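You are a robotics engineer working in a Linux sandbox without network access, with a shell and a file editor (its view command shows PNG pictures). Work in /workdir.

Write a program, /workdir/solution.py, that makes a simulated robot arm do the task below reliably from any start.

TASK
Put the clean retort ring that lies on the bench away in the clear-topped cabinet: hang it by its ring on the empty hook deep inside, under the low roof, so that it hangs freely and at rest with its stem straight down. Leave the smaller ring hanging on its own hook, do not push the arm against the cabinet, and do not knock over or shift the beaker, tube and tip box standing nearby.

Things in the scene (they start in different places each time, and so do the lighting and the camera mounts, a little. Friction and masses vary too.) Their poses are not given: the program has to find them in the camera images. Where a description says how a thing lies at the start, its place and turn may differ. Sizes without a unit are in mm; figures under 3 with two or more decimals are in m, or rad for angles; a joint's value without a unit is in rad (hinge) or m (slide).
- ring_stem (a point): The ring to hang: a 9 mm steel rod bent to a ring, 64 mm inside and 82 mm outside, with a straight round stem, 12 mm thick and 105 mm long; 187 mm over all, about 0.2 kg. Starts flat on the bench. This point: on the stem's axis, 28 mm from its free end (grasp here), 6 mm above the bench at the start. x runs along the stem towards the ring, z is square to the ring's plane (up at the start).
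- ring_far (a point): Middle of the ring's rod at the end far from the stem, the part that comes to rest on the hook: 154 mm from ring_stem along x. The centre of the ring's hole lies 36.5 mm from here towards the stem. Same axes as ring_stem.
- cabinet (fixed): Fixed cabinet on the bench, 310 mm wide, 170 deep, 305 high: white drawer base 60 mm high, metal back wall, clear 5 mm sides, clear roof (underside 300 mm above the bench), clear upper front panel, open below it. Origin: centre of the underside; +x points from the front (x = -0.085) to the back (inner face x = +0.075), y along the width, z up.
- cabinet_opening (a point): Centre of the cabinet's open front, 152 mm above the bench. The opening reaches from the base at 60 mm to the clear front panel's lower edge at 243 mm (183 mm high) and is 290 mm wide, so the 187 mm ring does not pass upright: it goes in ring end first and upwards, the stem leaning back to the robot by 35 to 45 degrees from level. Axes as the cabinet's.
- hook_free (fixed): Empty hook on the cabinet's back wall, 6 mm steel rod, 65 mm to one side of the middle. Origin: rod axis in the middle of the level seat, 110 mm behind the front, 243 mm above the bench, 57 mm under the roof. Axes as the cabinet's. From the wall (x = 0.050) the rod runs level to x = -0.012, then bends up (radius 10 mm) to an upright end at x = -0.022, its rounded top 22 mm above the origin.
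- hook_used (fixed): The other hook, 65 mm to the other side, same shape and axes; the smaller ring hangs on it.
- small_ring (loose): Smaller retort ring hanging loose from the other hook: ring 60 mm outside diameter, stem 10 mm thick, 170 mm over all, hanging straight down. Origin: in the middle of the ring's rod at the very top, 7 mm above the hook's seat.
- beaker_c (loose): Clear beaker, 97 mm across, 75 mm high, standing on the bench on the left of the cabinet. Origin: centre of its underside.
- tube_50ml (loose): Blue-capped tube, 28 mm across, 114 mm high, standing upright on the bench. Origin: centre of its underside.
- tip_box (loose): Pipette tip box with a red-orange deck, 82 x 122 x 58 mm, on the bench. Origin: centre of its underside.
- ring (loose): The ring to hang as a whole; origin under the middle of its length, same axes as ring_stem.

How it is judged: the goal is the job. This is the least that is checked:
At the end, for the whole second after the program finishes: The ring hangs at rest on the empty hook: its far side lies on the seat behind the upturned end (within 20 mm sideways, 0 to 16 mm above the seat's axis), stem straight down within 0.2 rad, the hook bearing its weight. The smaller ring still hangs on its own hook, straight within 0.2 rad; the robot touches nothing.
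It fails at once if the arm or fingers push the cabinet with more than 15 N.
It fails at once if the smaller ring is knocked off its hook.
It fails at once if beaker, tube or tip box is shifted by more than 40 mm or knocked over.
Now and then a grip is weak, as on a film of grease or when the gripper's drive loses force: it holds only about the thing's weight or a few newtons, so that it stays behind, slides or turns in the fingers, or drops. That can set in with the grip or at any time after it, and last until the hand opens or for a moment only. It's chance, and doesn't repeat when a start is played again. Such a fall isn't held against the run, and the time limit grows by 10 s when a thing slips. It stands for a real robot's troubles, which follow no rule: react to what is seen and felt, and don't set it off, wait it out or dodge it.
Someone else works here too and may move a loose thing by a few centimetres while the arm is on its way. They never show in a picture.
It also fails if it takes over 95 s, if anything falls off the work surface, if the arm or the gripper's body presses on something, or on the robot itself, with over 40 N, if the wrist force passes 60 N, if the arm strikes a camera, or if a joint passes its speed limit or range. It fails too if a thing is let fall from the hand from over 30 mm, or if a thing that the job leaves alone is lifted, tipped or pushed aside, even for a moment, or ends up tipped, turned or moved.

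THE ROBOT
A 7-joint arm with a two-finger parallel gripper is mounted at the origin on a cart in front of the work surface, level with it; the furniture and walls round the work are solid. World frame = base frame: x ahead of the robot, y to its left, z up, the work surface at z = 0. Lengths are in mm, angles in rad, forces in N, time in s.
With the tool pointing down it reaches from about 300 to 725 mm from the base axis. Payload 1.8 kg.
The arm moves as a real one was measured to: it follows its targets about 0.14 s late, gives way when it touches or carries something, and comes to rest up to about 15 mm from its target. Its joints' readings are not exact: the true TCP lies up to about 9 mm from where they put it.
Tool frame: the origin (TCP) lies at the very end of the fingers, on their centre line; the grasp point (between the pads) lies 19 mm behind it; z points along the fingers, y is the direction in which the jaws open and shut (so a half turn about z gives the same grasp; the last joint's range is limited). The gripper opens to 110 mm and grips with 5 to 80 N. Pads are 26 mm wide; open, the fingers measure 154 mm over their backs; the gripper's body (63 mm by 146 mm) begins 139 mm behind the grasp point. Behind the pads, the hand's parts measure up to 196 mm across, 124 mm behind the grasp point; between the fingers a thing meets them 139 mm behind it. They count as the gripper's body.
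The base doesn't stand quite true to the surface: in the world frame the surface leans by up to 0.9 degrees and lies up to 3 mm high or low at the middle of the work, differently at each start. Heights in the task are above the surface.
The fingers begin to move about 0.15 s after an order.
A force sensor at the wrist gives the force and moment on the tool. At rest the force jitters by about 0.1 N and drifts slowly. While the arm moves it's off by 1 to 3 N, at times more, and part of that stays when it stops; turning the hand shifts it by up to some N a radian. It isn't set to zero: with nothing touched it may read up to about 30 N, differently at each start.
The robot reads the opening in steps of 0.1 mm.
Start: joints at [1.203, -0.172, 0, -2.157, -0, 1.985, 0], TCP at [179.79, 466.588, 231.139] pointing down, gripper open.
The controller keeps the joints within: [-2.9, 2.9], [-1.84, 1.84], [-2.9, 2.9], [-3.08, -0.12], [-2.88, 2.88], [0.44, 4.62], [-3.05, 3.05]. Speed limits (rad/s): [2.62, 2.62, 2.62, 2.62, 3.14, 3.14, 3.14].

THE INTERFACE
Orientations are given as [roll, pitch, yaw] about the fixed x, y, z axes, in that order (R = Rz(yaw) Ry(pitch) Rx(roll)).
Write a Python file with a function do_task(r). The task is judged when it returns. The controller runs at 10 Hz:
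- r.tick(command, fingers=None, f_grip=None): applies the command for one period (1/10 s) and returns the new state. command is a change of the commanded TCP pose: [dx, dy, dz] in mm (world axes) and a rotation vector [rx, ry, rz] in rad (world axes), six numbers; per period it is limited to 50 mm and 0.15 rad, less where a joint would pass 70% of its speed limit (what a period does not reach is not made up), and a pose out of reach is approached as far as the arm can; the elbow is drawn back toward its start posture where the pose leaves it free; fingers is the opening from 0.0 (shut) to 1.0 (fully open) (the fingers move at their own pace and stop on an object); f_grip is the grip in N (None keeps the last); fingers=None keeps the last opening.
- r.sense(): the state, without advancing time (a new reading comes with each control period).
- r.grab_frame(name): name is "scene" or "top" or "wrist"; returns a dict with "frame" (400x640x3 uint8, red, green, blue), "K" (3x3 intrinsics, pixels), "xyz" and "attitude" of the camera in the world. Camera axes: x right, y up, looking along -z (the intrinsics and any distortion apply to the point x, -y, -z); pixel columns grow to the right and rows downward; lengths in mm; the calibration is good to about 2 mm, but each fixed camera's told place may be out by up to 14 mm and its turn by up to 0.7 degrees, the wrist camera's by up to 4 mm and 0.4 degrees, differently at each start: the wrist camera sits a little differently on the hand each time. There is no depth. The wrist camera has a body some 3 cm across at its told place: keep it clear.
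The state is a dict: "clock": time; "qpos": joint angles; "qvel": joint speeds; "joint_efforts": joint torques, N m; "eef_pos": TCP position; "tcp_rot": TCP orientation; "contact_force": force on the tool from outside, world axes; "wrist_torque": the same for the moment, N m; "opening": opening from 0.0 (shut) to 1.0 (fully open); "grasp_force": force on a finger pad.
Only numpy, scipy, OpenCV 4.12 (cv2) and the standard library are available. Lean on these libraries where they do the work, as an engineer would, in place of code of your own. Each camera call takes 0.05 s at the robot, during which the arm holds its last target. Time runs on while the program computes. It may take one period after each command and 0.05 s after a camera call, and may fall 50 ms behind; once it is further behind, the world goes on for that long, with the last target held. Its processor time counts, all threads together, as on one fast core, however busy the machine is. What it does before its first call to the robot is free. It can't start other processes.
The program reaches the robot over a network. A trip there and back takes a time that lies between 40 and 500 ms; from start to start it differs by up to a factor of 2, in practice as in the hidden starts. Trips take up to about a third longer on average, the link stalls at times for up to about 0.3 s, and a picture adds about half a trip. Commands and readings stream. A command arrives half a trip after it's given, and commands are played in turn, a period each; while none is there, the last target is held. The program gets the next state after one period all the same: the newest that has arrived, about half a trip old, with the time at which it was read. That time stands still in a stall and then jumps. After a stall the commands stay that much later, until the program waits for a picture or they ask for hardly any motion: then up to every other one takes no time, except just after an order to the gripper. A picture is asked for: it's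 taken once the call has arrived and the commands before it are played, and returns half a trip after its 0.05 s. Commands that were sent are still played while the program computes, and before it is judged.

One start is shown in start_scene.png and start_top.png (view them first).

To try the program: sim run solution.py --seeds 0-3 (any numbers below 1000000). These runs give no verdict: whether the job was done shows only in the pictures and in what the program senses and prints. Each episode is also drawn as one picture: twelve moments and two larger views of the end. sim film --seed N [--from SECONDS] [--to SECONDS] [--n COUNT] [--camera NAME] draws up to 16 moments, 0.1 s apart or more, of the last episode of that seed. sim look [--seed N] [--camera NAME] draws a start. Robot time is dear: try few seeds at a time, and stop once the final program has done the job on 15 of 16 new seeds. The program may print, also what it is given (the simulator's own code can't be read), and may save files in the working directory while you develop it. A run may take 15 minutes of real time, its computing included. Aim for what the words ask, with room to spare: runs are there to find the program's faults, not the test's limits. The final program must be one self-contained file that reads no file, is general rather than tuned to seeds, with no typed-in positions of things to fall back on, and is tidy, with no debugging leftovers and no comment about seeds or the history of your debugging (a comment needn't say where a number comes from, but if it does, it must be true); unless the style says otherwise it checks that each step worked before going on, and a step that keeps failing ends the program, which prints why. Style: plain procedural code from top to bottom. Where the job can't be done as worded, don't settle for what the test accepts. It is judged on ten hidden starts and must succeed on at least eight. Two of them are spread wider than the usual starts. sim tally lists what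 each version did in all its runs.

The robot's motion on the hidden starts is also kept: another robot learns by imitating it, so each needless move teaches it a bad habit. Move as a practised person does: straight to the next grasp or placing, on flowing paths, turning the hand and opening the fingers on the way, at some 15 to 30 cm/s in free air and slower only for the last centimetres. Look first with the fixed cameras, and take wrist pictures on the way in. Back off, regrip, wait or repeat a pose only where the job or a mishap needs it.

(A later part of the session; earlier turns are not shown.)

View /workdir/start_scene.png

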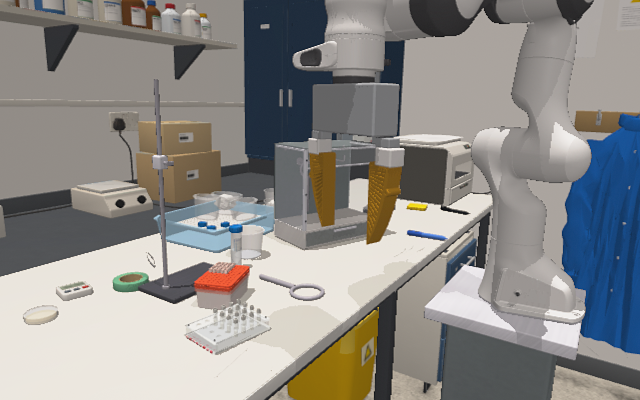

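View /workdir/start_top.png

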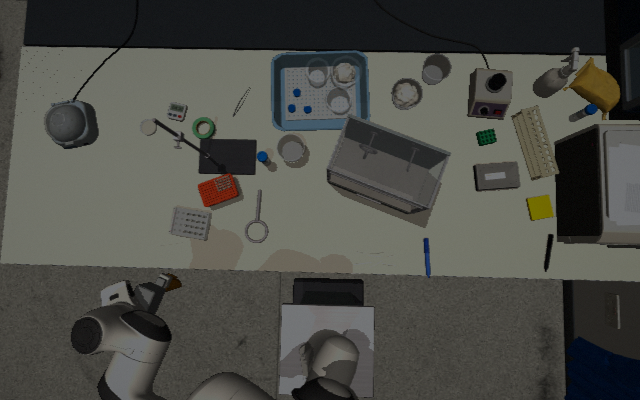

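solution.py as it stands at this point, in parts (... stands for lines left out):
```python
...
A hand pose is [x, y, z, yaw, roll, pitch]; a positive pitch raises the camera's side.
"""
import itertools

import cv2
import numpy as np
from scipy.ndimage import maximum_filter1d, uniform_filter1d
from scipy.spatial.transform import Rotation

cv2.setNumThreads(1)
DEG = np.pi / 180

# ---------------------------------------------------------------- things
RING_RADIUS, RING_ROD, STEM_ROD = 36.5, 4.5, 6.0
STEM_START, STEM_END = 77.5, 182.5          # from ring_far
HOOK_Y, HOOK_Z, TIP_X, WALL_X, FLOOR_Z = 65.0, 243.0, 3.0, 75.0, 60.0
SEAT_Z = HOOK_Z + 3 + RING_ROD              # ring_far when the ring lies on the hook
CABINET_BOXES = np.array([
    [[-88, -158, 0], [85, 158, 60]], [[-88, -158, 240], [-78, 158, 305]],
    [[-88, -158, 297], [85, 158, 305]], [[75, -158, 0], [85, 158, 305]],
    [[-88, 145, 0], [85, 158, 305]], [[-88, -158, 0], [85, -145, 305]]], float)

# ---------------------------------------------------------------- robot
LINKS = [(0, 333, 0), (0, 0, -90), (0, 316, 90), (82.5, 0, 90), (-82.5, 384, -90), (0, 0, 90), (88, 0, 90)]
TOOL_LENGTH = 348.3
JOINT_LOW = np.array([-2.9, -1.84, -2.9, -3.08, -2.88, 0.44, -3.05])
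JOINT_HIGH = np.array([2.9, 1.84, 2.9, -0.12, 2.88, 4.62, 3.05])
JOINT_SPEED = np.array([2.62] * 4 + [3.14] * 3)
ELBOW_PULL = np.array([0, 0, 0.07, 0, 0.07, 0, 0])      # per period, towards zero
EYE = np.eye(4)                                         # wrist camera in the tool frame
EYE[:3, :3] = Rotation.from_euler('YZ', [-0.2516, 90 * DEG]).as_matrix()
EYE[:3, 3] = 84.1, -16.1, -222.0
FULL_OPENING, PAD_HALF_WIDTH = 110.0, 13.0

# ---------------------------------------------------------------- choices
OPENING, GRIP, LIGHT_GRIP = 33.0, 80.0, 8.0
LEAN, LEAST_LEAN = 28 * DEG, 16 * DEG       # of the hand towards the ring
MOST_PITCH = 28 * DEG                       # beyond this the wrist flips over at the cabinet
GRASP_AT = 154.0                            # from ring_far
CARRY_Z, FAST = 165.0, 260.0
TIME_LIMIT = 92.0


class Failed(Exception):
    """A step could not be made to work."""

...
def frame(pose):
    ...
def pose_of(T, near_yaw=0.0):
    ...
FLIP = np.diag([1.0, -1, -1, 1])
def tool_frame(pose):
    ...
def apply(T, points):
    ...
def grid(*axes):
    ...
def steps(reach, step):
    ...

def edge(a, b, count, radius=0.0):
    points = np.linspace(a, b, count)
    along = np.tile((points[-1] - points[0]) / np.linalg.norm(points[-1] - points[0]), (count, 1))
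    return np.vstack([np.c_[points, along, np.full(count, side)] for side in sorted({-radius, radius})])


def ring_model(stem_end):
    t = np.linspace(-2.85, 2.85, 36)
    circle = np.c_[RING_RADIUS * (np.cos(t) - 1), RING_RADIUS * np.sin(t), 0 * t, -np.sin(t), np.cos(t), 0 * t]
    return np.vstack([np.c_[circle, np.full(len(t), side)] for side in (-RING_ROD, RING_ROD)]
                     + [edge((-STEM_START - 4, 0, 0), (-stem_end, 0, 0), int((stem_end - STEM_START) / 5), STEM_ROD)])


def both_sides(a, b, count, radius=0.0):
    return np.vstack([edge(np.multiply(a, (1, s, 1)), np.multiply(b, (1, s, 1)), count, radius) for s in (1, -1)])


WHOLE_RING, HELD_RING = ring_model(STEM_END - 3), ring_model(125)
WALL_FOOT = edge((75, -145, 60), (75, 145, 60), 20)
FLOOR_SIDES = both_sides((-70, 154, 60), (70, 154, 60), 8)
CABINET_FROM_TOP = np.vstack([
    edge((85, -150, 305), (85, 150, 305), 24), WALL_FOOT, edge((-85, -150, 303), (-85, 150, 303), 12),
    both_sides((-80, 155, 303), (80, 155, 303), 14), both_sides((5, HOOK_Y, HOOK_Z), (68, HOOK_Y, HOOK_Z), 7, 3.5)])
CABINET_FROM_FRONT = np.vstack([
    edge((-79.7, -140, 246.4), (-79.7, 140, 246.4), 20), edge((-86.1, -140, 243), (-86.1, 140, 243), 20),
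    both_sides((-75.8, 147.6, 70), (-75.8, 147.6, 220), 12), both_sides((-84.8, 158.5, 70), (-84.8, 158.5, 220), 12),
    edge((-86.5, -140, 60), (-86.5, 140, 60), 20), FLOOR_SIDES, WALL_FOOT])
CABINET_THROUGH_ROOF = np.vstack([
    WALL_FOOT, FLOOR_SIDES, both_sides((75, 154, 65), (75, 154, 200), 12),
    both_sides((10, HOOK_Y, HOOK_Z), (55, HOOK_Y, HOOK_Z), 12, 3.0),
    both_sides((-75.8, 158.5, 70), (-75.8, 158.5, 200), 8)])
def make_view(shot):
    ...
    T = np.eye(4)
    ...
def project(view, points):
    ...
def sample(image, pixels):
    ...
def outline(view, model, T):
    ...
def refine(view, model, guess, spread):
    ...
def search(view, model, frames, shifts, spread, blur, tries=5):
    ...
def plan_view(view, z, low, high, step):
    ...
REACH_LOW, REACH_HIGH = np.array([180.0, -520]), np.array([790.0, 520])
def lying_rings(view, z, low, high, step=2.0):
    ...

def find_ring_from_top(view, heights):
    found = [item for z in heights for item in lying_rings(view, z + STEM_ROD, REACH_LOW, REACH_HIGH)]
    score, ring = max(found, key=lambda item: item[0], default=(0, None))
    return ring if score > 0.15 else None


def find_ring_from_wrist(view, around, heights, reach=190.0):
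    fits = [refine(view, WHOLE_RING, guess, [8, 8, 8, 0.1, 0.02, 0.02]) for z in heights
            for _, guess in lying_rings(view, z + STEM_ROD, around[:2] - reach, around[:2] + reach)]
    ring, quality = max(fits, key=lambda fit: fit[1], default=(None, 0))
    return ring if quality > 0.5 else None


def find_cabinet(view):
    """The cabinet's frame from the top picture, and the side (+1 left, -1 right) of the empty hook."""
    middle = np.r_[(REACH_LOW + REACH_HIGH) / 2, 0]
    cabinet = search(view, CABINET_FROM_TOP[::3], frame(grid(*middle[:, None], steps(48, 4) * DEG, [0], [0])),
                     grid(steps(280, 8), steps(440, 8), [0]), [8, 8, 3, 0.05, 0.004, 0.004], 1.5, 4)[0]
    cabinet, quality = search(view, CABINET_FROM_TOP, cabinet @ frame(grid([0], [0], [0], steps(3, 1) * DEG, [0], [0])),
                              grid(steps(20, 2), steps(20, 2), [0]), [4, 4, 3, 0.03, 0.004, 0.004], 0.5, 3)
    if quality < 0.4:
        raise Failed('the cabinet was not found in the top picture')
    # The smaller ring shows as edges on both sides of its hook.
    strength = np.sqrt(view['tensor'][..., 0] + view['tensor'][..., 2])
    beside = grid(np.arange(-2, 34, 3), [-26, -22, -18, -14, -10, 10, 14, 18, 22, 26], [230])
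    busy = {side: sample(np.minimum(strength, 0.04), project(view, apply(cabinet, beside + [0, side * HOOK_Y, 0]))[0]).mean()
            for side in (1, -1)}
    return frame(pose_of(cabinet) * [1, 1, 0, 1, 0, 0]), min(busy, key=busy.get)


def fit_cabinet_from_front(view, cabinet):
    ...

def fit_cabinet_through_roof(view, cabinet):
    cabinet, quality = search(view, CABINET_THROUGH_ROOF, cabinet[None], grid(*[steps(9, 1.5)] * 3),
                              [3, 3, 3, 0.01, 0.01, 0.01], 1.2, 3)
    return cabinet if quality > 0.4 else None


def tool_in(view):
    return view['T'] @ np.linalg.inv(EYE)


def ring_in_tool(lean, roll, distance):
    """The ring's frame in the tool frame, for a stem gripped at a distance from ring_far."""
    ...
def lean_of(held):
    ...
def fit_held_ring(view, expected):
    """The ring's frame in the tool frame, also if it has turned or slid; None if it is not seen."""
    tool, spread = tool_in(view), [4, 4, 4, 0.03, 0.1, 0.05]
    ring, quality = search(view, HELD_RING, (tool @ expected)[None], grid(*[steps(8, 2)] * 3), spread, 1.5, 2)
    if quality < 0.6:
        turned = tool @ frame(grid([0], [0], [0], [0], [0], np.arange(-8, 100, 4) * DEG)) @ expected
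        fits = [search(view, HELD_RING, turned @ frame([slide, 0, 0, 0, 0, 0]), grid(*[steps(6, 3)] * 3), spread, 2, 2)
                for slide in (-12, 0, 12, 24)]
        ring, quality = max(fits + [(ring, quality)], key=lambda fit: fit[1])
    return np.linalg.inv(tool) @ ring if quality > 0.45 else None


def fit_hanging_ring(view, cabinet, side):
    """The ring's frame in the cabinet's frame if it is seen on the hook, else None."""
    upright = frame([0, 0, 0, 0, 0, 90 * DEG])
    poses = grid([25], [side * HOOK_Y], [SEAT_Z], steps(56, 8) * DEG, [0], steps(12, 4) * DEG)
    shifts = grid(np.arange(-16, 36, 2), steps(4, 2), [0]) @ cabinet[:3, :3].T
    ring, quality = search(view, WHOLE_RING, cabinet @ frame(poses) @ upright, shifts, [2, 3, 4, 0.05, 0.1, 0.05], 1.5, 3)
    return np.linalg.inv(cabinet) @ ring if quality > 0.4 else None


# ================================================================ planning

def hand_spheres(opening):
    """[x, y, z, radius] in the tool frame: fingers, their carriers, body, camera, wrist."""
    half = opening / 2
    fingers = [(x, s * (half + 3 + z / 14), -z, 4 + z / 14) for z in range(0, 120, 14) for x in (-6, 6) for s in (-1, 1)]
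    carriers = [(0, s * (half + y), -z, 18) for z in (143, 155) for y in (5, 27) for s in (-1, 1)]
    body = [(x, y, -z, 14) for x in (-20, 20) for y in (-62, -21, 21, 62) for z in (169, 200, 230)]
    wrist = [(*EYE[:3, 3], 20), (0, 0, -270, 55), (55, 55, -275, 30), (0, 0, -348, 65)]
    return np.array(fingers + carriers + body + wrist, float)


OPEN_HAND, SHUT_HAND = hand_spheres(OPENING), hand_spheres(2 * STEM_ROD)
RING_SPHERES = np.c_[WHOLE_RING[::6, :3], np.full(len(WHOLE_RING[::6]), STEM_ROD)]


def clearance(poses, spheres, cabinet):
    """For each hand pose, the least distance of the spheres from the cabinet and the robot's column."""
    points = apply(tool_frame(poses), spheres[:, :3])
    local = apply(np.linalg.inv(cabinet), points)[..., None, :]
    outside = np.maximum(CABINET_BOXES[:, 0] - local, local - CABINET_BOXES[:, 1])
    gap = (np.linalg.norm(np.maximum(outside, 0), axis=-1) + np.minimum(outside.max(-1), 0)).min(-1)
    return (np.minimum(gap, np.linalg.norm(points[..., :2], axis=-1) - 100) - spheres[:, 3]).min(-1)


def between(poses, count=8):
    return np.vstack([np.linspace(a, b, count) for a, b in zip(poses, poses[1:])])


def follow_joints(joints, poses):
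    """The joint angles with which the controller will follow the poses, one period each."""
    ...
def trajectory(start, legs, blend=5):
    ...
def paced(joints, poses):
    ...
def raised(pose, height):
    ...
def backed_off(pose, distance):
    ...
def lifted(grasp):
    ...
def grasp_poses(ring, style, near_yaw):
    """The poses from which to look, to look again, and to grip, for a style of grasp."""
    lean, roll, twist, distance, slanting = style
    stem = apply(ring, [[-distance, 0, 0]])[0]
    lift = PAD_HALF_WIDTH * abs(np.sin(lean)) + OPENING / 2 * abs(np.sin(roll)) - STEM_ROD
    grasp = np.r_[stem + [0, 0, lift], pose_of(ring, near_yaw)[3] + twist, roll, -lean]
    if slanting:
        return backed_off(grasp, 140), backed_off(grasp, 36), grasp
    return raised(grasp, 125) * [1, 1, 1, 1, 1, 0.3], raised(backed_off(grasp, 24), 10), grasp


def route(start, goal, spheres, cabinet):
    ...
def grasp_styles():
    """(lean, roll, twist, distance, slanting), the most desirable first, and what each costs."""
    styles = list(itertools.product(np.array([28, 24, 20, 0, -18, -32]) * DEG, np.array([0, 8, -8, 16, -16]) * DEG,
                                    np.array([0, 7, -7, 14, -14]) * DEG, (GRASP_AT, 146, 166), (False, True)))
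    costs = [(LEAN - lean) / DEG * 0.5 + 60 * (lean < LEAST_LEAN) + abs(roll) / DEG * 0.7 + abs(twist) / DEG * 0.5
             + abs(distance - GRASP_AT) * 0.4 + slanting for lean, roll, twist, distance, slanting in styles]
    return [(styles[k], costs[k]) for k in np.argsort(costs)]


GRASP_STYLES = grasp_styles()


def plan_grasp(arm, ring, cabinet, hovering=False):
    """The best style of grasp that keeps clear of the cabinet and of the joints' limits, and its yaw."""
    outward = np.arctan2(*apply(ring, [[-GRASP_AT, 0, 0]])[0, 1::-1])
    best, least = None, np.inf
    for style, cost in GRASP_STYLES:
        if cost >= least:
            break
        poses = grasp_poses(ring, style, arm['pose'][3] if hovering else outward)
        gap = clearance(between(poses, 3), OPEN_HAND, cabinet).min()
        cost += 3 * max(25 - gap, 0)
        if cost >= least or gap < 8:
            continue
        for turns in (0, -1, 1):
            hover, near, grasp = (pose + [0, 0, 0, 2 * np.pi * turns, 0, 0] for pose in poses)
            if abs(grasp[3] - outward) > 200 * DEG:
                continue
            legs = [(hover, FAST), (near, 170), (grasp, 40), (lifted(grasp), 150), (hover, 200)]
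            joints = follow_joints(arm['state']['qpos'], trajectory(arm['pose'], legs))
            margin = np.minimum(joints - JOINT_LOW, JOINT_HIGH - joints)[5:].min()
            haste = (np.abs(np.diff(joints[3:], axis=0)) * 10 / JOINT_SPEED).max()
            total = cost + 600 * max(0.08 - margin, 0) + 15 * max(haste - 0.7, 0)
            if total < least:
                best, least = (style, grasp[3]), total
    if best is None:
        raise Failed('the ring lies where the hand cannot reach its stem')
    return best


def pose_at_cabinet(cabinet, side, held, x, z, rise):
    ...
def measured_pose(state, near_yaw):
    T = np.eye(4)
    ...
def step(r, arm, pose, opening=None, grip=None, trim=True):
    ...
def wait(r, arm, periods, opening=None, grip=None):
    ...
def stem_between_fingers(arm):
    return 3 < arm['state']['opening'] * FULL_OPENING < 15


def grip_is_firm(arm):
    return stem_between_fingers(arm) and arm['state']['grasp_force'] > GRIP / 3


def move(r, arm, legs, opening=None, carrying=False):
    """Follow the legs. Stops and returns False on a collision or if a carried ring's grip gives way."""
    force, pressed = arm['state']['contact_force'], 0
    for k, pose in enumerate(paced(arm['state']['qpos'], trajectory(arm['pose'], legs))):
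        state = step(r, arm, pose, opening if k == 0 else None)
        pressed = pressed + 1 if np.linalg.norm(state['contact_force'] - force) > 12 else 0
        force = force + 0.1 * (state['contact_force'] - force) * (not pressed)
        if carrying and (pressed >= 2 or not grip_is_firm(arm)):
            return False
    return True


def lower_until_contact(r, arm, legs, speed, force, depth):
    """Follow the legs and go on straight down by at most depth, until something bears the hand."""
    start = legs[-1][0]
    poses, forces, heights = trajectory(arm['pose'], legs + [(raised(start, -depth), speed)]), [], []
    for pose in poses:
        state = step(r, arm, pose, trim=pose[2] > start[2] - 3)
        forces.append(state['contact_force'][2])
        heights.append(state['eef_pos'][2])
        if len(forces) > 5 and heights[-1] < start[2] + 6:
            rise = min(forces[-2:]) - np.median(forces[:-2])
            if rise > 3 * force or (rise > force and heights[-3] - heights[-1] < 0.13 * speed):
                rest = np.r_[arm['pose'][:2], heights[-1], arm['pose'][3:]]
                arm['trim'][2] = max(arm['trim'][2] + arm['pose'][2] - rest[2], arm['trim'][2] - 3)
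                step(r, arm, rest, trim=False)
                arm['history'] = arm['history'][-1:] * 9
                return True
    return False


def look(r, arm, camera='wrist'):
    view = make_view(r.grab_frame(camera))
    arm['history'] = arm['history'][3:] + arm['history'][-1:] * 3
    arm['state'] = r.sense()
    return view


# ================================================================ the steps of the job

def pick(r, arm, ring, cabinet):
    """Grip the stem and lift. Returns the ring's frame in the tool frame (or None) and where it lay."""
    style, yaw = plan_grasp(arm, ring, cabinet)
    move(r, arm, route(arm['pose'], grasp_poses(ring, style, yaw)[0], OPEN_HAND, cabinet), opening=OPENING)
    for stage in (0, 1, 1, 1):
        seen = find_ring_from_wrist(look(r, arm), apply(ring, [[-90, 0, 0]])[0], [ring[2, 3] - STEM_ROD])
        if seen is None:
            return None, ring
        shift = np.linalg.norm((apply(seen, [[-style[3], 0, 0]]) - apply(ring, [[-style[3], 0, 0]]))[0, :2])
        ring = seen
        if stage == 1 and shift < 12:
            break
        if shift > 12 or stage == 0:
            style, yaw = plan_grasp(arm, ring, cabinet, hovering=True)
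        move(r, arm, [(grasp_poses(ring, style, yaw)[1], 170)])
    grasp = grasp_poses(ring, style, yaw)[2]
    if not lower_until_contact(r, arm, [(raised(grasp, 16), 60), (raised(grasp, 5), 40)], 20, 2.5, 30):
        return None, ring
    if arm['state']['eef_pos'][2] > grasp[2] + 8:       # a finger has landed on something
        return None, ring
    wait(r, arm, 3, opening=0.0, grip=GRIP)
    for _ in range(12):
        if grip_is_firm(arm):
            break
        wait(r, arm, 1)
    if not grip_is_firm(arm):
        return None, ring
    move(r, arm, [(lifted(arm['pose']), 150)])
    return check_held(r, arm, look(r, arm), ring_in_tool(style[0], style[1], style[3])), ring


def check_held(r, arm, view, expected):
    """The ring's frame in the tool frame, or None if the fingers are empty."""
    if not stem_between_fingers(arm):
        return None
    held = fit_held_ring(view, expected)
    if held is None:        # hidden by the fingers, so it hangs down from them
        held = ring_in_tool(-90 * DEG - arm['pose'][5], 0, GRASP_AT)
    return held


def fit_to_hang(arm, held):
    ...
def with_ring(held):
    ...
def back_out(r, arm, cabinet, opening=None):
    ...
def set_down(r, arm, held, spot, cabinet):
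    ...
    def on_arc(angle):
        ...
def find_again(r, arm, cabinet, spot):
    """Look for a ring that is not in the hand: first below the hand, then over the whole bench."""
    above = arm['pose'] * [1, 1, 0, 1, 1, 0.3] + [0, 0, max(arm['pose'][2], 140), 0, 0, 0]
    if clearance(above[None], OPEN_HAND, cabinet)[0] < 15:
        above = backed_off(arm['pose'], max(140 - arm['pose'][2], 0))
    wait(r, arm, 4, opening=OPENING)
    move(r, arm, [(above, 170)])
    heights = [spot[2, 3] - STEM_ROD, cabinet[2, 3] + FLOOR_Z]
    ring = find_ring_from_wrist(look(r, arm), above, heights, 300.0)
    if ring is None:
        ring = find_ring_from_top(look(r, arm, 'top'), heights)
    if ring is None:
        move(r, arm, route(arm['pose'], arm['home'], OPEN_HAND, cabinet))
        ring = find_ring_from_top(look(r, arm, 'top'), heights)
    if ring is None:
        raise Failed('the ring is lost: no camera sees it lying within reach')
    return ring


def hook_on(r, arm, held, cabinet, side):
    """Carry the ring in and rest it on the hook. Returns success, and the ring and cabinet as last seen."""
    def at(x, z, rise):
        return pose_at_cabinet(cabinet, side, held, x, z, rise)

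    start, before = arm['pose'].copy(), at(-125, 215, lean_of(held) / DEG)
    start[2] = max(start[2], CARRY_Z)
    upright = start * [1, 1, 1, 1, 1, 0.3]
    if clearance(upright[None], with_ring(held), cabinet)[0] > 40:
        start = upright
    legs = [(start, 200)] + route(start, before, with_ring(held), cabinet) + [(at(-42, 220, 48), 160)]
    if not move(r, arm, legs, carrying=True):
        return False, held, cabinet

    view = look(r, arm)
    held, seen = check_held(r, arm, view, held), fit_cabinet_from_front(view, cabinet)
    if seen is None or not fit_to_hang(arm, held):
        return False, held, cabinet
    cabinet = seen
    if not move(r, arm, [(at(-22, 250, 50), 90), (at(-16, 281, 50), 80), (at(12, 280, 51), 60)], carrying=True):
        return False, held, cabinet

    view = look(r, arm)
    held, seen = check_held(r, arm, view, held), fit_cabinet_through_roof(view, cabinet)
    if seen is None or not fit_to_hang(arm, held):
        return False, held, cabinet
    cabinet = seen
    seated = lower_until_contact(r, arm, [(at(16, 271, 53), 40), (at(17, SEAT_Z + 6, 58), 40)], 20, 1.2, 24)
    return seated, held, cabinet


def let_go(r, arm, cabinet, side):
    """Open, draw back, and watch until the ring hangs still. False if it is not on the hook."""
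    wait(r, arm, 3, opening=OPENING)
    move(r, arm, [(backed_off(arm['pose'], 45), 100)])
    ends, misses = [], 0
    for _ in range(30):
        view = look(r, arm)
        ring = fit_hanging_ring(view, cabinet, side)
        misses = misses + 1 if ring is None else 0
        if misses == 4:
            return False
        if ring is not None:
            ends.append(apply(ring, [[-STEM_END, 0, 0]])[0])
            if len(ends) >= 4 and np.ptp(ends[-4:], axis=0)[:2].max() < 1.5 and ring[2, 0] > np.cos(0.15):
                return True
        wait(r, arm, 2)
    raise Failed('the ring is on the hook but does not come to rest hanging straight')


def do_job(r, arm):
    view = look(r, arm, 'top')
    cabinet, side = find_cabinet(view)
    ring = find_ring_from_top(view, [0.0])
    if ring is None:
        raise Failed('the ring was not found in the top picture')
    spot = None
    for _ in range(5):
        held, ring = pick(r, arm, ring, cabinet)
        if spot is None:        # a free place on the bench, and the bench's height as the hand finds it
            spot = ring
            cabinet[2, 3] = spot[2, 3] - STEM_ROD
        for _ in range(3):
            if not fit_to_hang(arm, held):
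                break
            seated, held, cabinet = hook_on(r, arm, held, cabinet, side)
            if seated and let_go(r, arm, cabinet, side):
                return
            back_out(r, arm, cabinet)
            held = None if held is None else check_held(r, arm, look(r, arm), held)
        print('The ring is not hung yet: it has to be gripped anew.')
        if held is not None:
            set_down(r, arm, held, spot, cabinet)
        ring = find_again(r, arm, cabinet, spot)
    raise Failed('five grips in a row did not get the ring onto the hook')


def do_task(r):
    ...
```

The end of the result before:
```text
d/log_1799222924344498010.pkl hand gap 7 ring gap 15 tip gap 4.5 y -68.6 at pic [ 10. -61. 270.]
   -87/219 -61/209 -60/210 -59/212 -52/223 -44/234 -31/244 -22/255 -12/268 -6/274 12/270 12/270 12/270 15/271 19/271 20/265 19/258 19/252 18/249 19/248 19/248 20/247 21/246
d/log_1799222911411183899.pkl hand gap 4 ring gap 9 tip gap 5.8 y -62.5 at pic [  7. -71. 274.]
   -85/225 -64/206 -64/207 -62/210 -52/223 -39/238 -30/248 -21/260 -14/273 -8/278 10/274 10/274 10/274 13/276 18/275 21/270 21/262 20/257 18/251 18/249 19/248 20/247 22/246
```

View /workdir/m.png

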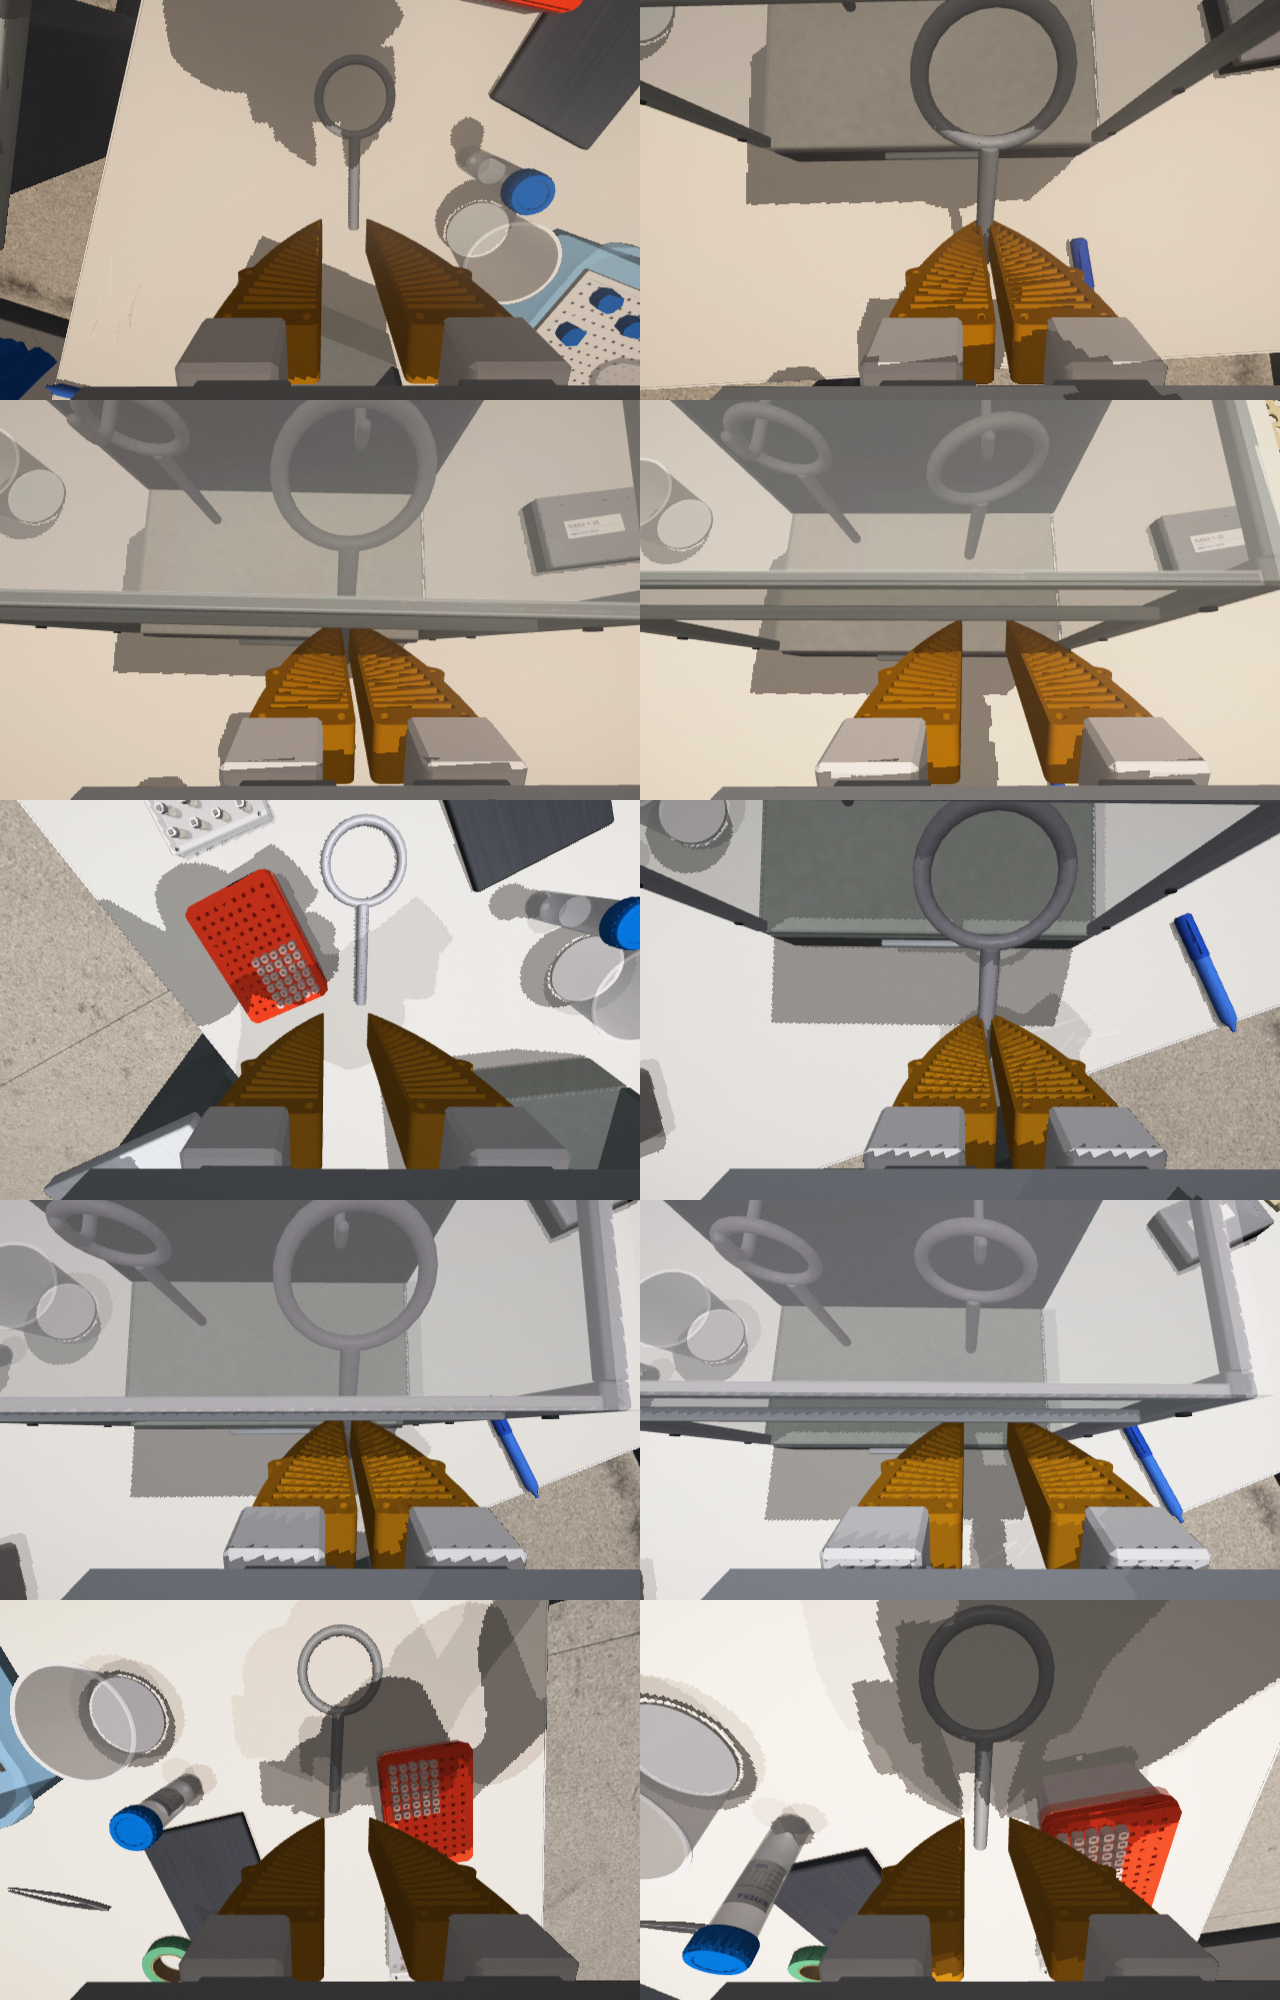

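```bash
cd /workdir; export OMP_NUM_THREADS=1 OPENBLAS_NUM_THREADS=1
python3 - <<'E'
s=open('solution.py').read()
def R(a,b):
    global s
    assert a in s,a
    s=s.replace(a,b)
def F(name,new):
    global s
    a=s.index('def '+name+'(');b=s.index('\n\n\n',a);s=s[:a]+new.strip('\n')+s[b:]
R("OPENING, GRIP, LIGHT_GRIP = 33.0, 80.0, 8.0","OPENING, GRIP, LIGHT_GRIP = 27.0, 70.0, 8.0")
R("CARRY_Z, FAST = 165.0","CARRY_Z, FAST = 180.0")
R("FULL_OPENING, PAD_HALF_WIDTH = 110.0, 13.0","FULL_OPENING, TIP_HALF_WIDTH = 110.0, 8.0")
R("PAD_HALF_WIDTH *","TIP_HALF_WIDTH *")
R("from scipy.spatial.transform","from scipy.spatial import cKDTree\nfrom scipy.spatial.transform")
R("CABINET_BOXES = ","TIP_BOX_HEIGHT, TUBE_HEIGHT, BEAKER_HEIGHT, BEAKER_RADIUS = 58.0, 114.0, 75.0, 48.5\nCABINET_BOXES = ")
F('ring_model','''
def circle(centre, size, count, radius=0.0, sweep=3.1):
    t = np.linspace(-sweep, sweep, count)
    points = np.c_[np.cos(t), np.sin(t), 0 * t] * size + centre
    return np.vstack([np.c_[points, -np.sin(t), np.cos(t), 0 * t, 0 * t + side] for side in sorted({-radius, radius})])


def ring_model(stem_end):
    return np.vstack([circle((-RING_RADIUS, 0, 0), RING_RADIUS, 36, RING_ROD, 2.85),
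                      edge((-STEM_START - 4, 0, 0), (-stem_end, 0, 0), int((stem_end - STEM_START) / 5), STEM_ROD)])
''')
R("WALL_FOOT = ","BEAKER_RIM = circle((0, 0, BEAKER_HEIGHT), BEAKER_RADIUS - 1.5, 48)\nWALL_FOOT = ")
R("def find_cabinet(",'''def colour_mask(image, low, high):
    mask = cv2.inRange(cv2.cvtColor(image, cv2.COLOR_RGB2HSV), low, high)
    return cv2.morphologyEx(mask, cv2.MORPH_OPEN, np.ones((3, 3)))


def find_neighbours(view, ring):
    """Tip box, tube and beaker near the ring: for each a tree of the points it covers, and its top."""
    bench, middle = ring[2, 3] - STEM_ROD, apply(ring, [[-110, 0, 0]])[0, :2]
    found = []
    for height, low, high in ((TIP_BOX_HEIGHT, (0, 150, 40), (9, 255, 255)), (TUBE_HEIGHT, (100, 170, 40), (120, 255, 255))):
        mask = colour_mask(plan_view(view, bench + height, middle - 150, middle + 150, 1.5), low, high)
        points = middle - 150 + 1.5 * np.argwhere(mask)[:, ::-1]
        if len(points) > 40:
            found.append((cKDTree(points), bench + height))
    rim, quality = search(view, BEAKER_RIM, frame([[*middle, bench, 0, 0, 0]]), grid(steps(170, 3), steps(170, 3), [0]),
                          [4, 4, 6, 0.001, 0.01, 0.01], 1.2, 3)
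    if quality > 0.5:
        disc = grid(steps(BEAKER_RADIUS, 2), steps(BEAKER_RADIUS, 2))
        found.append((cKDTree(disc[np.hypot(*disc.T) <= BEAKER_RADIUS] + rim[:2, 3]), bench + BEAKER_HEIGHT))
    return found


def jaw_offset(view):
    """How far along the tool's y the middle between the orange fingertips is seen; 0 if they are not."""
    tool = view['tool']
    expected = project(view, apply(tool, [[TIP_HALF_WIDTH, s * OPENING / 2, 0] for s in (-1, 1)]))[0]
    rows, columns = np.nonzero(colour_mask(view['image'], (12, 200, 25), (26, 255, 255)))
    errors = []
    for (u, v), inwards in zip(expected, (1, -1)):
        near = (np.abs(columns - u) < 17) & (rows > v - 15) & (rows < v + 20)
        if near.sum() < 20:
            return 0.0
        tip = near & (rows < rows[near].min() + 4)
        errors.append(inwards * (inwards * columns[tip]).max() - u)
    return np.mean(errors) * OPENING / (expected[1, 0] - expected[0, 0])


def find_cabinet(''')
F('tool_in','')
s=s.replace('\n\n\n\n\n\n','\n\n\n')
R("tool_in(view)","view['tool']")
F('fit_hanging_ring','''
def fit_hanging_ring(view, cabinet, side, last):
    """The ring's frame in the cabinet's frame if it is seen on the hook, else None."""
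    spread, upright = [2, 3, 4, 0.05, 0.1, 0.05], frame([0, 0, 0, 0, 0, 90 * DEG])
    poses = grid([25], [side * HOOK_Y], [SEAT_Z], steps(56, 8) * DEG, steps(3, 3) * DEG, steps(12, 4) * DEG)
    shifts = grid(np.arange(-16, 36, 2), steps(4, 2), [0]) @ cabinet[:3, :3].T
    ring, quality = search(view, WHOLE_RING, cabinet @ frame(poses) @ upright, shifts, spread, 1.0, 5)
    if last is not None:
        same, as_good = refine(view, WHOLE_RING, cabinet @ last, spread)
        if as_good > quality - 0.05:
            ring, quality = same, as_good
    return np.linalg.inv(cabinet) @ ring if quality > 0.45 else None
''')
F('hand_spheres','''
def hand_spheres(opening):
    """[x, y, z, radius] in the tool frame: the wedge-shaped fingers, their carriers, body, camera, wrist."""
    half, fingers = opening / 2, []
    for z in range(6, 140, 11):
        width, back = min(TIP_HALF_WIDTH + z / 4, 13) - 2, half + min(0.47 * z, 13 + 0.22 * z) - 1
        fingers += [(x, s * back, -z, 2) for x in (-width, 0, width) for s in (-1, 1)]
    carriers = [(0, s * (half + y), -150, 18) for y in (0, 27) for s in (-1, 1)]
    body = [(x, y, -z, 14) for x in (-20, 20) for y in (-62, -21, 21, 62) for z in (169, 200, 230)]
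    wrist = [(*EYE[:3, 3], 20), (0, 0, -270, 55), (55, 55, -275, 30), (0, 0, -348, 65)]
    return np.array(fingers + carriers + body + wrist, float)
''')
R("def between(",'''def neighbour_gap(poses, neighbours):
    """The least distance of the open hand from the things standing near the ring."""
    points, radii = apply(tool_frame(poses), OPEN_HAND[:, :3]).reshape(-1, 3), np.tile(OPEN_HAND[:, 3], len(poses))
    gap = 50.0
    for tree, top in neighbours:
        low = points[:, 2] - radii < top + 15
        aside = tree.query(points[low, :2], distance_upper_bound=40)[0]
        gap = (np.hypot(aside, np.maximum(points[low, 2] - top, 0)) - radii[low]).min(initial=gap)
    return gap


def between(''')
R("np.array([0, 8, -8, 16, -16])","np.array([0, 5, -5, 10, -10, 15, -15])")
R("""             + abs(distance - GRASP_AT) * 0.4 + slanting for lean, roll, twist, distance, slanting in styles]
    return [(styles[k], costs[k]) for k in np.argsort(costs)]""","""             + abs(distance - GRASP_AT) * 0.4 + slanting for lean, roll, twist, distance, slanting in styles]
    return [(styles[k], costs[k]) for k in np.argsort(costs) if styles[k][3] * np.cos(styles[k][0]) > 130]""")
R("def plan_grasp(arm, ring, cabinet, hovering=False):","def plan_grasp(arm, ring, cabinet, neighbours=(), hovering=False):")
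R("keeps clear of the cabinet and of the joints' limits","keeps clear of cabinet, neighbours and joint limits")
R("""        gap = clearance(between(poses, 3), OPEN_HAND, cabinet).min()
        cost += 3 * max(25 - gap, 0)
""","""        cost += 4 * max(8 - neighbour_gap(between(poses[1:], 3), neighbours), 0)
        if cost >= least:
            continue
        gap = clearance(between(poses, 3), OPEN_HAND, cabinet).min()
        cost += 3 * max(25 - gap, 0)
""")
R("backed_off(grasp, 140), backed_off(grasp, 36), grasp","raised(backed_off(grasp, 130), 25), backed_off(grasp, 36), grasp")
R("raised(grasp, 125) *","raised(grasp, 140) *")
R("return 3 < arm","return 1.2 < arm")
R("def move(r, arm, legs, opening=None, carrying=False):","def move(r, arm, legs, opening=None, carrying=False, trim=True):")
R("step(r, arm, pose, opening if k == 0 else None)\n","step(r, arm, pose, opening if k == 0 else None, trim=trim)\n")
a=s.index("                rest = np.r_");b=s.index("                return True",a);s=s[:a]+s[b:]
R("until something bears the hand.","until something bears the hand.\n    The hand is left pressing on it.")
F('look','''
def look(r, arm, camera='wrist'):
    view = make_view(r.grab_frame(camera))
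    if camera == 'wrist':
        view['tool'] = view['T'] @ np.linalg.inv(EYE)
        if arm['jaw_offset'] is None:
            arm['jaw_offset'] = jaw_offset(view)
        view['T'][:3, 3] -= arm['jaw_offset'] * view['tool'][:3, 1]
    arm['history'] = arm['history'][3:] + arm['history'][-1:] * 3
    arm['state'] = r.sense()
    return view
''')
R("               deadline=","               jaw_offset=None, deadline=")
a=s.index("def pick(");b=s.index("    grasp = grasp_poses(ring, style, yaw)[2]")
s=s[:a]+'''def hover_over(r, arm, ring, cabinet):
    """Move above the ring and measure it there. Returns its frame (or None) and the picture."""
    style, yaw = plan_grasp(arm, ring, cabinet)
    move(r, arm, route(arm['pose'], grasp_poses(ring, style, yaw)[0], OPEN_HAND, cabinet), opening=OPENING)
    view = look(r, arm)
    return find_ring_from_wrist(view, ring), view


def pick(r, arm, ring, view, cabinet):
    """Grip the stem and lift. Returns the ring's frame in the tool frame, or None without a ring."""
    for _ in range(3):
        style, yaw = plan_grasp(arm, ring, cabinet, find_neighbours(view, ring), hovering=True)
        move(r, arm, [(grasp_poses(ring, style, yaw)[1], 170)])
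        view = look(r, arm)
        before, ring = ring, find_ring_from_wrist(view, ring)
        if ring is None:
            return None
        if np.abs(apply(ring, [[-style[3], 0, 0], [0, 0, 0]]) - apply(before, [[-style[3], 0, 0], [0, 0, 0]]))[:, :2].max() < 10:
            break       # otherwise it has been moved meanwhile
'''+s[b:]
a=s.index("    grasp = grasp_poses(ring, style, yaw)[2]");b=s.index("def check_held")
s=s[:a]+'''    grasp = grasp_poses(ring, style, yaw)[2]
    landed = lower_until_contact(r, arm, [(raised(grasp, 16), 60), (raised(grasp, 5), 40)], 20, 2.5, 34)
    if not landed or arm['state']['eef_pos'][2] > grasp[2] + 9:
        return None
    # The stem's axis is only 6 mm above the bench, so the fingertips keep pressing down as they shut.
    step(r, arm, raised(arm['pose'], -2), opening=0.0, grip=GRIP, trim=False)
    for _ in range(15):
        if grip_is_firm(arm):
            move(r, arm, [(lifted(grasp), 150)], trim=False)
            return check_held(arm, look(r, arm), ring_in_tool(style[0], style[1], style[3]))
        wait(r, arm, 1)
    return None


'''+s[b:]
s=s.replace("check_held(r, arm,","check_held(arm,")
F('find_ring_from_wrist','''
def find_ring_from_wrist(view, expected, heights=None, reach=190.0):
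    around = apply(expected, [[-90, 0, 0]])[0, :2]
    fits = [refine(view, WHOLE_RING, guess, [8, 8, 8, 0.1, 0.02, 0.02]) for z in heights or [expected[2, 3] - STEM_ROD]
            for _, guess in lying_rings(view, z + STEM_ROD, around - reach, around + reach)]
    ring, quality = max(fits, key=lambda fit: fit[1], default=(None, 0))
    return ring if quality > 0.55 else None
''')
R("look(r, arm), above, heights, 300.0)","look(r, arm), frame(above) @ frame([GRASP_AT, 0, 0, 0, 0, 0]), heights, 300.0)")
R("""        held, ring = pick(r, arm, ring, cabinet)
        if spot is None:        # a free place on the bench, and the bench's height as the hand finds it
            spot = ring
            cabinet[2, 3] = spot[2, 3] - STEM_ROD
""","""        seen, view = hover_over(r, arm, ring, cabinet)
        if spot is None:
            # The first sight gives a free place on the bench, the bench's height and, unless
            # the ring has been moved, the top camera's error, which the cabinet shares.
            spot = ring if seen is None else seen
            error = spot[:3, 3] - ring[:3, 3]
            cabinet[:3, 3] += error * ([0.8, 0.8, 1] if np.linalg.norm(error[:2]) < 25 else [0, 0, 1])
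        held = None if seen is None else pick(r, arm, seen, view, cabinet)
""")
R("(at(-16, 281, 50), 80), (at(12, 280, 51), 60)","(at(-16, 284, 50), 80), (at(11, 283, 51), 60)")
R("[(at(16, 271, 53), 40), (at(17, SEAT_Z + 6, 58), 40)]","[(at(14, 272, 53), 40), (at(16, SEAT_Z + 6, 58), 40)]")
R("[(backed_off(arm['pose'], 45), 100)])\n    ends, misses = [], 0","[(backed_off(arm['pose'], 50), 100)], trim=False)\n    ring, ends, misses = None, [], 0")
R("fit_hanging_ring(view, cabinet, side)\n","fit_hanging_ring(view, cabinet, side, ring)\n")
open('solution.py','w').write(s)
E
cat > t5.py <<'E'
import solution as S,time,pickle,glob,cv2,numpy as np
from solution import *
np.set_printoptions(precision=2,suppress=True,linewidth=200)
Q=[];_s=S.refine
def spy(*a,**k):
    r=_s(*a,**k);Q.append(round(float(r[1]),2));return r
S.refine=spy
def V(f):
    v=make_view(f);v['tool']=v['T']@np.linalg.inv(EYE);return v
o=[]
for p in sorted(glob.glob('d/log_*')):
    L=pickle.load(open(p,'rb'));sh=L['shots']
    if sh[0][1]!='top':continue
    top=make_view(sh[0][2]);ring=find_ring_from_top(top,[0.]);cab=find_cabinet(top)[0];v=V(sh[1][2]);ring=find_ring_from_wrist(v,ring)
    S.OPENING=sh[1][3]['opening']*110;j=jaw_offset(v);S.OPENING=27.;Q.clear();t=time.time();N=find_neighbours(v,ring);t1=time.time()
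    s=sh[1][3];arm=dict(pose=measured_pose(s,s['qpos'][0]-s['qpos'][6]),state=s);st,yaw=plan_grasp(arm,ring,cab,N,True);t2=time.time()
    print(p[-10:],'jaw %.1f'%j,Q,[round(n[1]) for n in N],(np.array(st[:3])/DEG).round(),st[3:],'gap %.1f'%neighbour_gap(between(grasp_poses(ring,st,yaw)[1:],3),N),'plain %.1f'%neighbour_gap(between(grasp_poses(ring,GRASP_STYLES[0][0],yaw)[1:],3),N),'%.2f %.2f'%(t1-t,t2-t1))
    w=v['image'][...,::-1].copy()
    for tr,z in N:
        for q in project(v,np.c_[tr.data,np.full(tr.n,z)])[0][::7]:cv2.circle(w,tuple(np.rint(q).astype(int)),0,(0,255,0))
    o.append(w)
    if 'ev' in L:
        last=None
        for e in [e for e in L['ev'] if e[0]=='fit_hanging_ring'][:14]:
            Q.clear();t=time.time();last=fit_hanging_ring(V(sh[e[1]][2]),e[3][0],e[3][1],last);print('    ',pose_of(last@frame([0,0,0,0,0,-np.pi/2])),apply(last,[[-182,0,0]]),Q,'%.2f'%(time.time()-t))
o+=[o[0]*0]*(len(o)%2);cv2.imwrite('m.png',np.vstack([np.hstack(o[i:i+2]) for i in range(0,len(o),2)]))
E
python3 t5.py
```

View /workdir/m.png

```text
335544.pkl jaw 0.0 [0.54, 0.25, 0.33] [117, 78] [28.  0.  0.] (154.0, False) gap 50.0 plain 50.0 0.02 0.01
921631.pkl jaw 0.3 [0.44, 0.33, 0.22] [62] [ 24. -10.   0.] (154.0, False) gap 8.3 plain -1.6 0.02 0.05
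229034.pkl jaw 2.2 [0.38, 0.44, 0.29] [59] [28.  0.  0.] (154.0, False) gap 50.0 plain 50.0 0.02 0.00
183899.pkl jaw -0.4 [0.32, 0.37, 0.32] [62] [28. 10.  0.] (154.0, False) gap 7.7 plain -1.3 0.02 0.04
     [ 23.62 -64.   249.29  -0.13  -0.02  -0.05] [[ 14.24 -67.26  67.56]] [0.89, 0.9, 0.62, 0.9, 0.64] 0.09
     [ 23.5  -63.93 249.41  -0.13  -0.02  -0.02] [[ 19.52 -67.96  67.5 ]] [0.88, 0.88, 0.88, 0.57, 0.59, 0.89] 0.09
     [ 23.45 -63.86 249.51  -0.14  -0.03  -0.08] [[  9.11 -67.32  68.11]] [0.89, 0.89, 0.58, 0.89, 0.89, 0.89] 0.09
     [ 23.61 -63.87 249.45  -0.14  -0.03  -0.07] [[  9.92 -67.33  67.99]] [0.9, 0.9, 0.61, 0.61, 0.9, 0.9] 0.09
     [ 23.42 -63.85 249.46  -0.14  -0.03  -0.04] [[ 14.67 -67.51  67.71]] [0.88, 0.88, 0.87, 0.88, 0.61, 0.89] 0.09
     [ 23.37 -63.87 249.52  -0.14  -0.03  -0.04] [[ 14.67 -67.31  67.76]] [0.88, 0.89, 0.61, 0.63, 0.88, 0.89] 0.09
     [ 23.39 -63.9  249.45  -0.14  -0.02  -0.02] [[ 19.91 -67.46  67.52]] [0.89, 0.89, 0.88, 0.58, 0.88, 0.88] 0.09
     [ 23.33 -63.93 249.42  -0.14  -0.02  -0.  ] [[ 22.3  -67.49  67.46]] [0.88, 0.88, 0.88, 0.57, 0.57, 0.88] 0.09
     [ 23.28 -63.93 249.47  -0.15  -0.02   0.  ] [[ 23.42 -67.5   67.51]] [0.88, 0.88, 0.57, 0.81, 0.54, 0.88] 0.09
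     [ 23.18 -63.88 249.51  -0.14  -0.02   0.  ] [[ 22.81 -67.44  67.54]] [0.88, 0.88, 0.57, 0.88, 0.88, 0.89] 0.09
     [ 23.26 -63.9  249.53  -0.13  -0.02  -0.  ] [[ 22.68 -67.43  67.56]] [0.88, 0.88, 0.56, 0.82, 0.88, 0.88] 0.09
498010.pkl jaw 0.0 [0.72, 0.3, 0.63] [117, 78] [28.  0.  0.] (154.0, False) gap 50.0 plain 50.0 0.02 0.00
     [ 22.51 -69.35 248.66   0.1    0.08   0.05] [[ 30.89 -54.32  67.47]] [0.82, 0.68, 0.82, 0.77, 0.41] 0.09
     [ 23.28 -69.95 248.48   0.15   0.09   0.08] [[ 35.3  -52.1   67.76]] [0.81, 0.54, 0.57, 0.58, 0.49, 0.82] 0.09
     [ 23.38 -70.2  248.56   0.2    0.09   0.1 ] [[ 38.04 -51.6   68.11]] [0.8, 0.81, 0.52, 0.49, 0.5, 0.81] 0.09
     [ 23.22 -70.19 248.89   0.2    0.08   0.07] [[ 32.16 -52.66  67.96]] [0.8, 0.82, 0.55, 0.53, 0.42, 0.81] 0.09
     [ 23.16 -70.01 248.87   0.22   0.08  -0.  ] [[ 19.42 -55.18  67.51]] [0.83, 0.6, 0.83, 0.82, 0.6, 0.83] 0.09
     [ 23.61 -70.05 248.79   0.25   0.08  -0.03] [[ 14.37 -56.47  67.54]] [0.83, 0.83, 0.55, 0.62, 0.46, 0.83] 0.09
     [ 23.73 -70.06 248.74   0.26   0.08  -0.02] [[ 16.85 -56.59  67.37]] [0.84, 0.84, 0.51, 0.61, 0.57, 0.84] 0.09
     [ 23.79 -70.05 248.65   0.26   0.08  -0.01] [[ 19.16 -56.59  67.2 ]] [0.83, 0.83, 0.57, 0.57, 0.57, 0.83] 0.09
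     [ 23.69 -70.1  248.95   0.26   0.08   0.  ] [[ 20.46 -56.19  67.51]] [0.83, 0.82, 0.58, 0.59, 0.82, 0.82] 0.10
     [ 23.84 -70.18 248.97   0.26   0.08   0.  ] [[ 20.26 -56.12  67.55]] [0.83, 0.84, 0.59, 0.58, 0.83, 0.83] 0.09
     [ 23.82 -70.14 248.89   0.26   0.08   0.  ] [[ 20.5  -56.16  67.46]] [0.82, 0.82, 0.6, 0.59, 0.83, 0.82] 0.09
     [ 23.96 -70.17 248.82   0.26   0.08   0.  ] [[ 20.4  -56.14  67.4 ]] [0.83, 0.83, 0.58, 0.58, 0.82, 0.83] 0.09
     [ 24.03 -70.22 248.88   0.26   0.08  -0.  ] [[ 20.04 -56.06  67.47]] [0.84, 0.84, 0.58, 0.59, 0.81, 0.84] 0.09
     [ 23.99 -70.17 248.81   0.26   0.08  -0.  ] [[ 20.15 -56.08  67.39]] [0.83, 0.83, 0.59, 0.59, 0.82, 0.83] 0.09
808112.pkl jaw 0.3 [0.38, 0.25, 0.38] [63, 119] [ 24. -10.   0.] (154.0, False) gap 8.2 plain -1.6 0.02 0.05
677205.pkl jaw 0.0 [0.46, 0.48, 0.51] [78] [28. 15.  0.] (154.0, True) gap 28.2 plain 25.7 0.02 0.10
```

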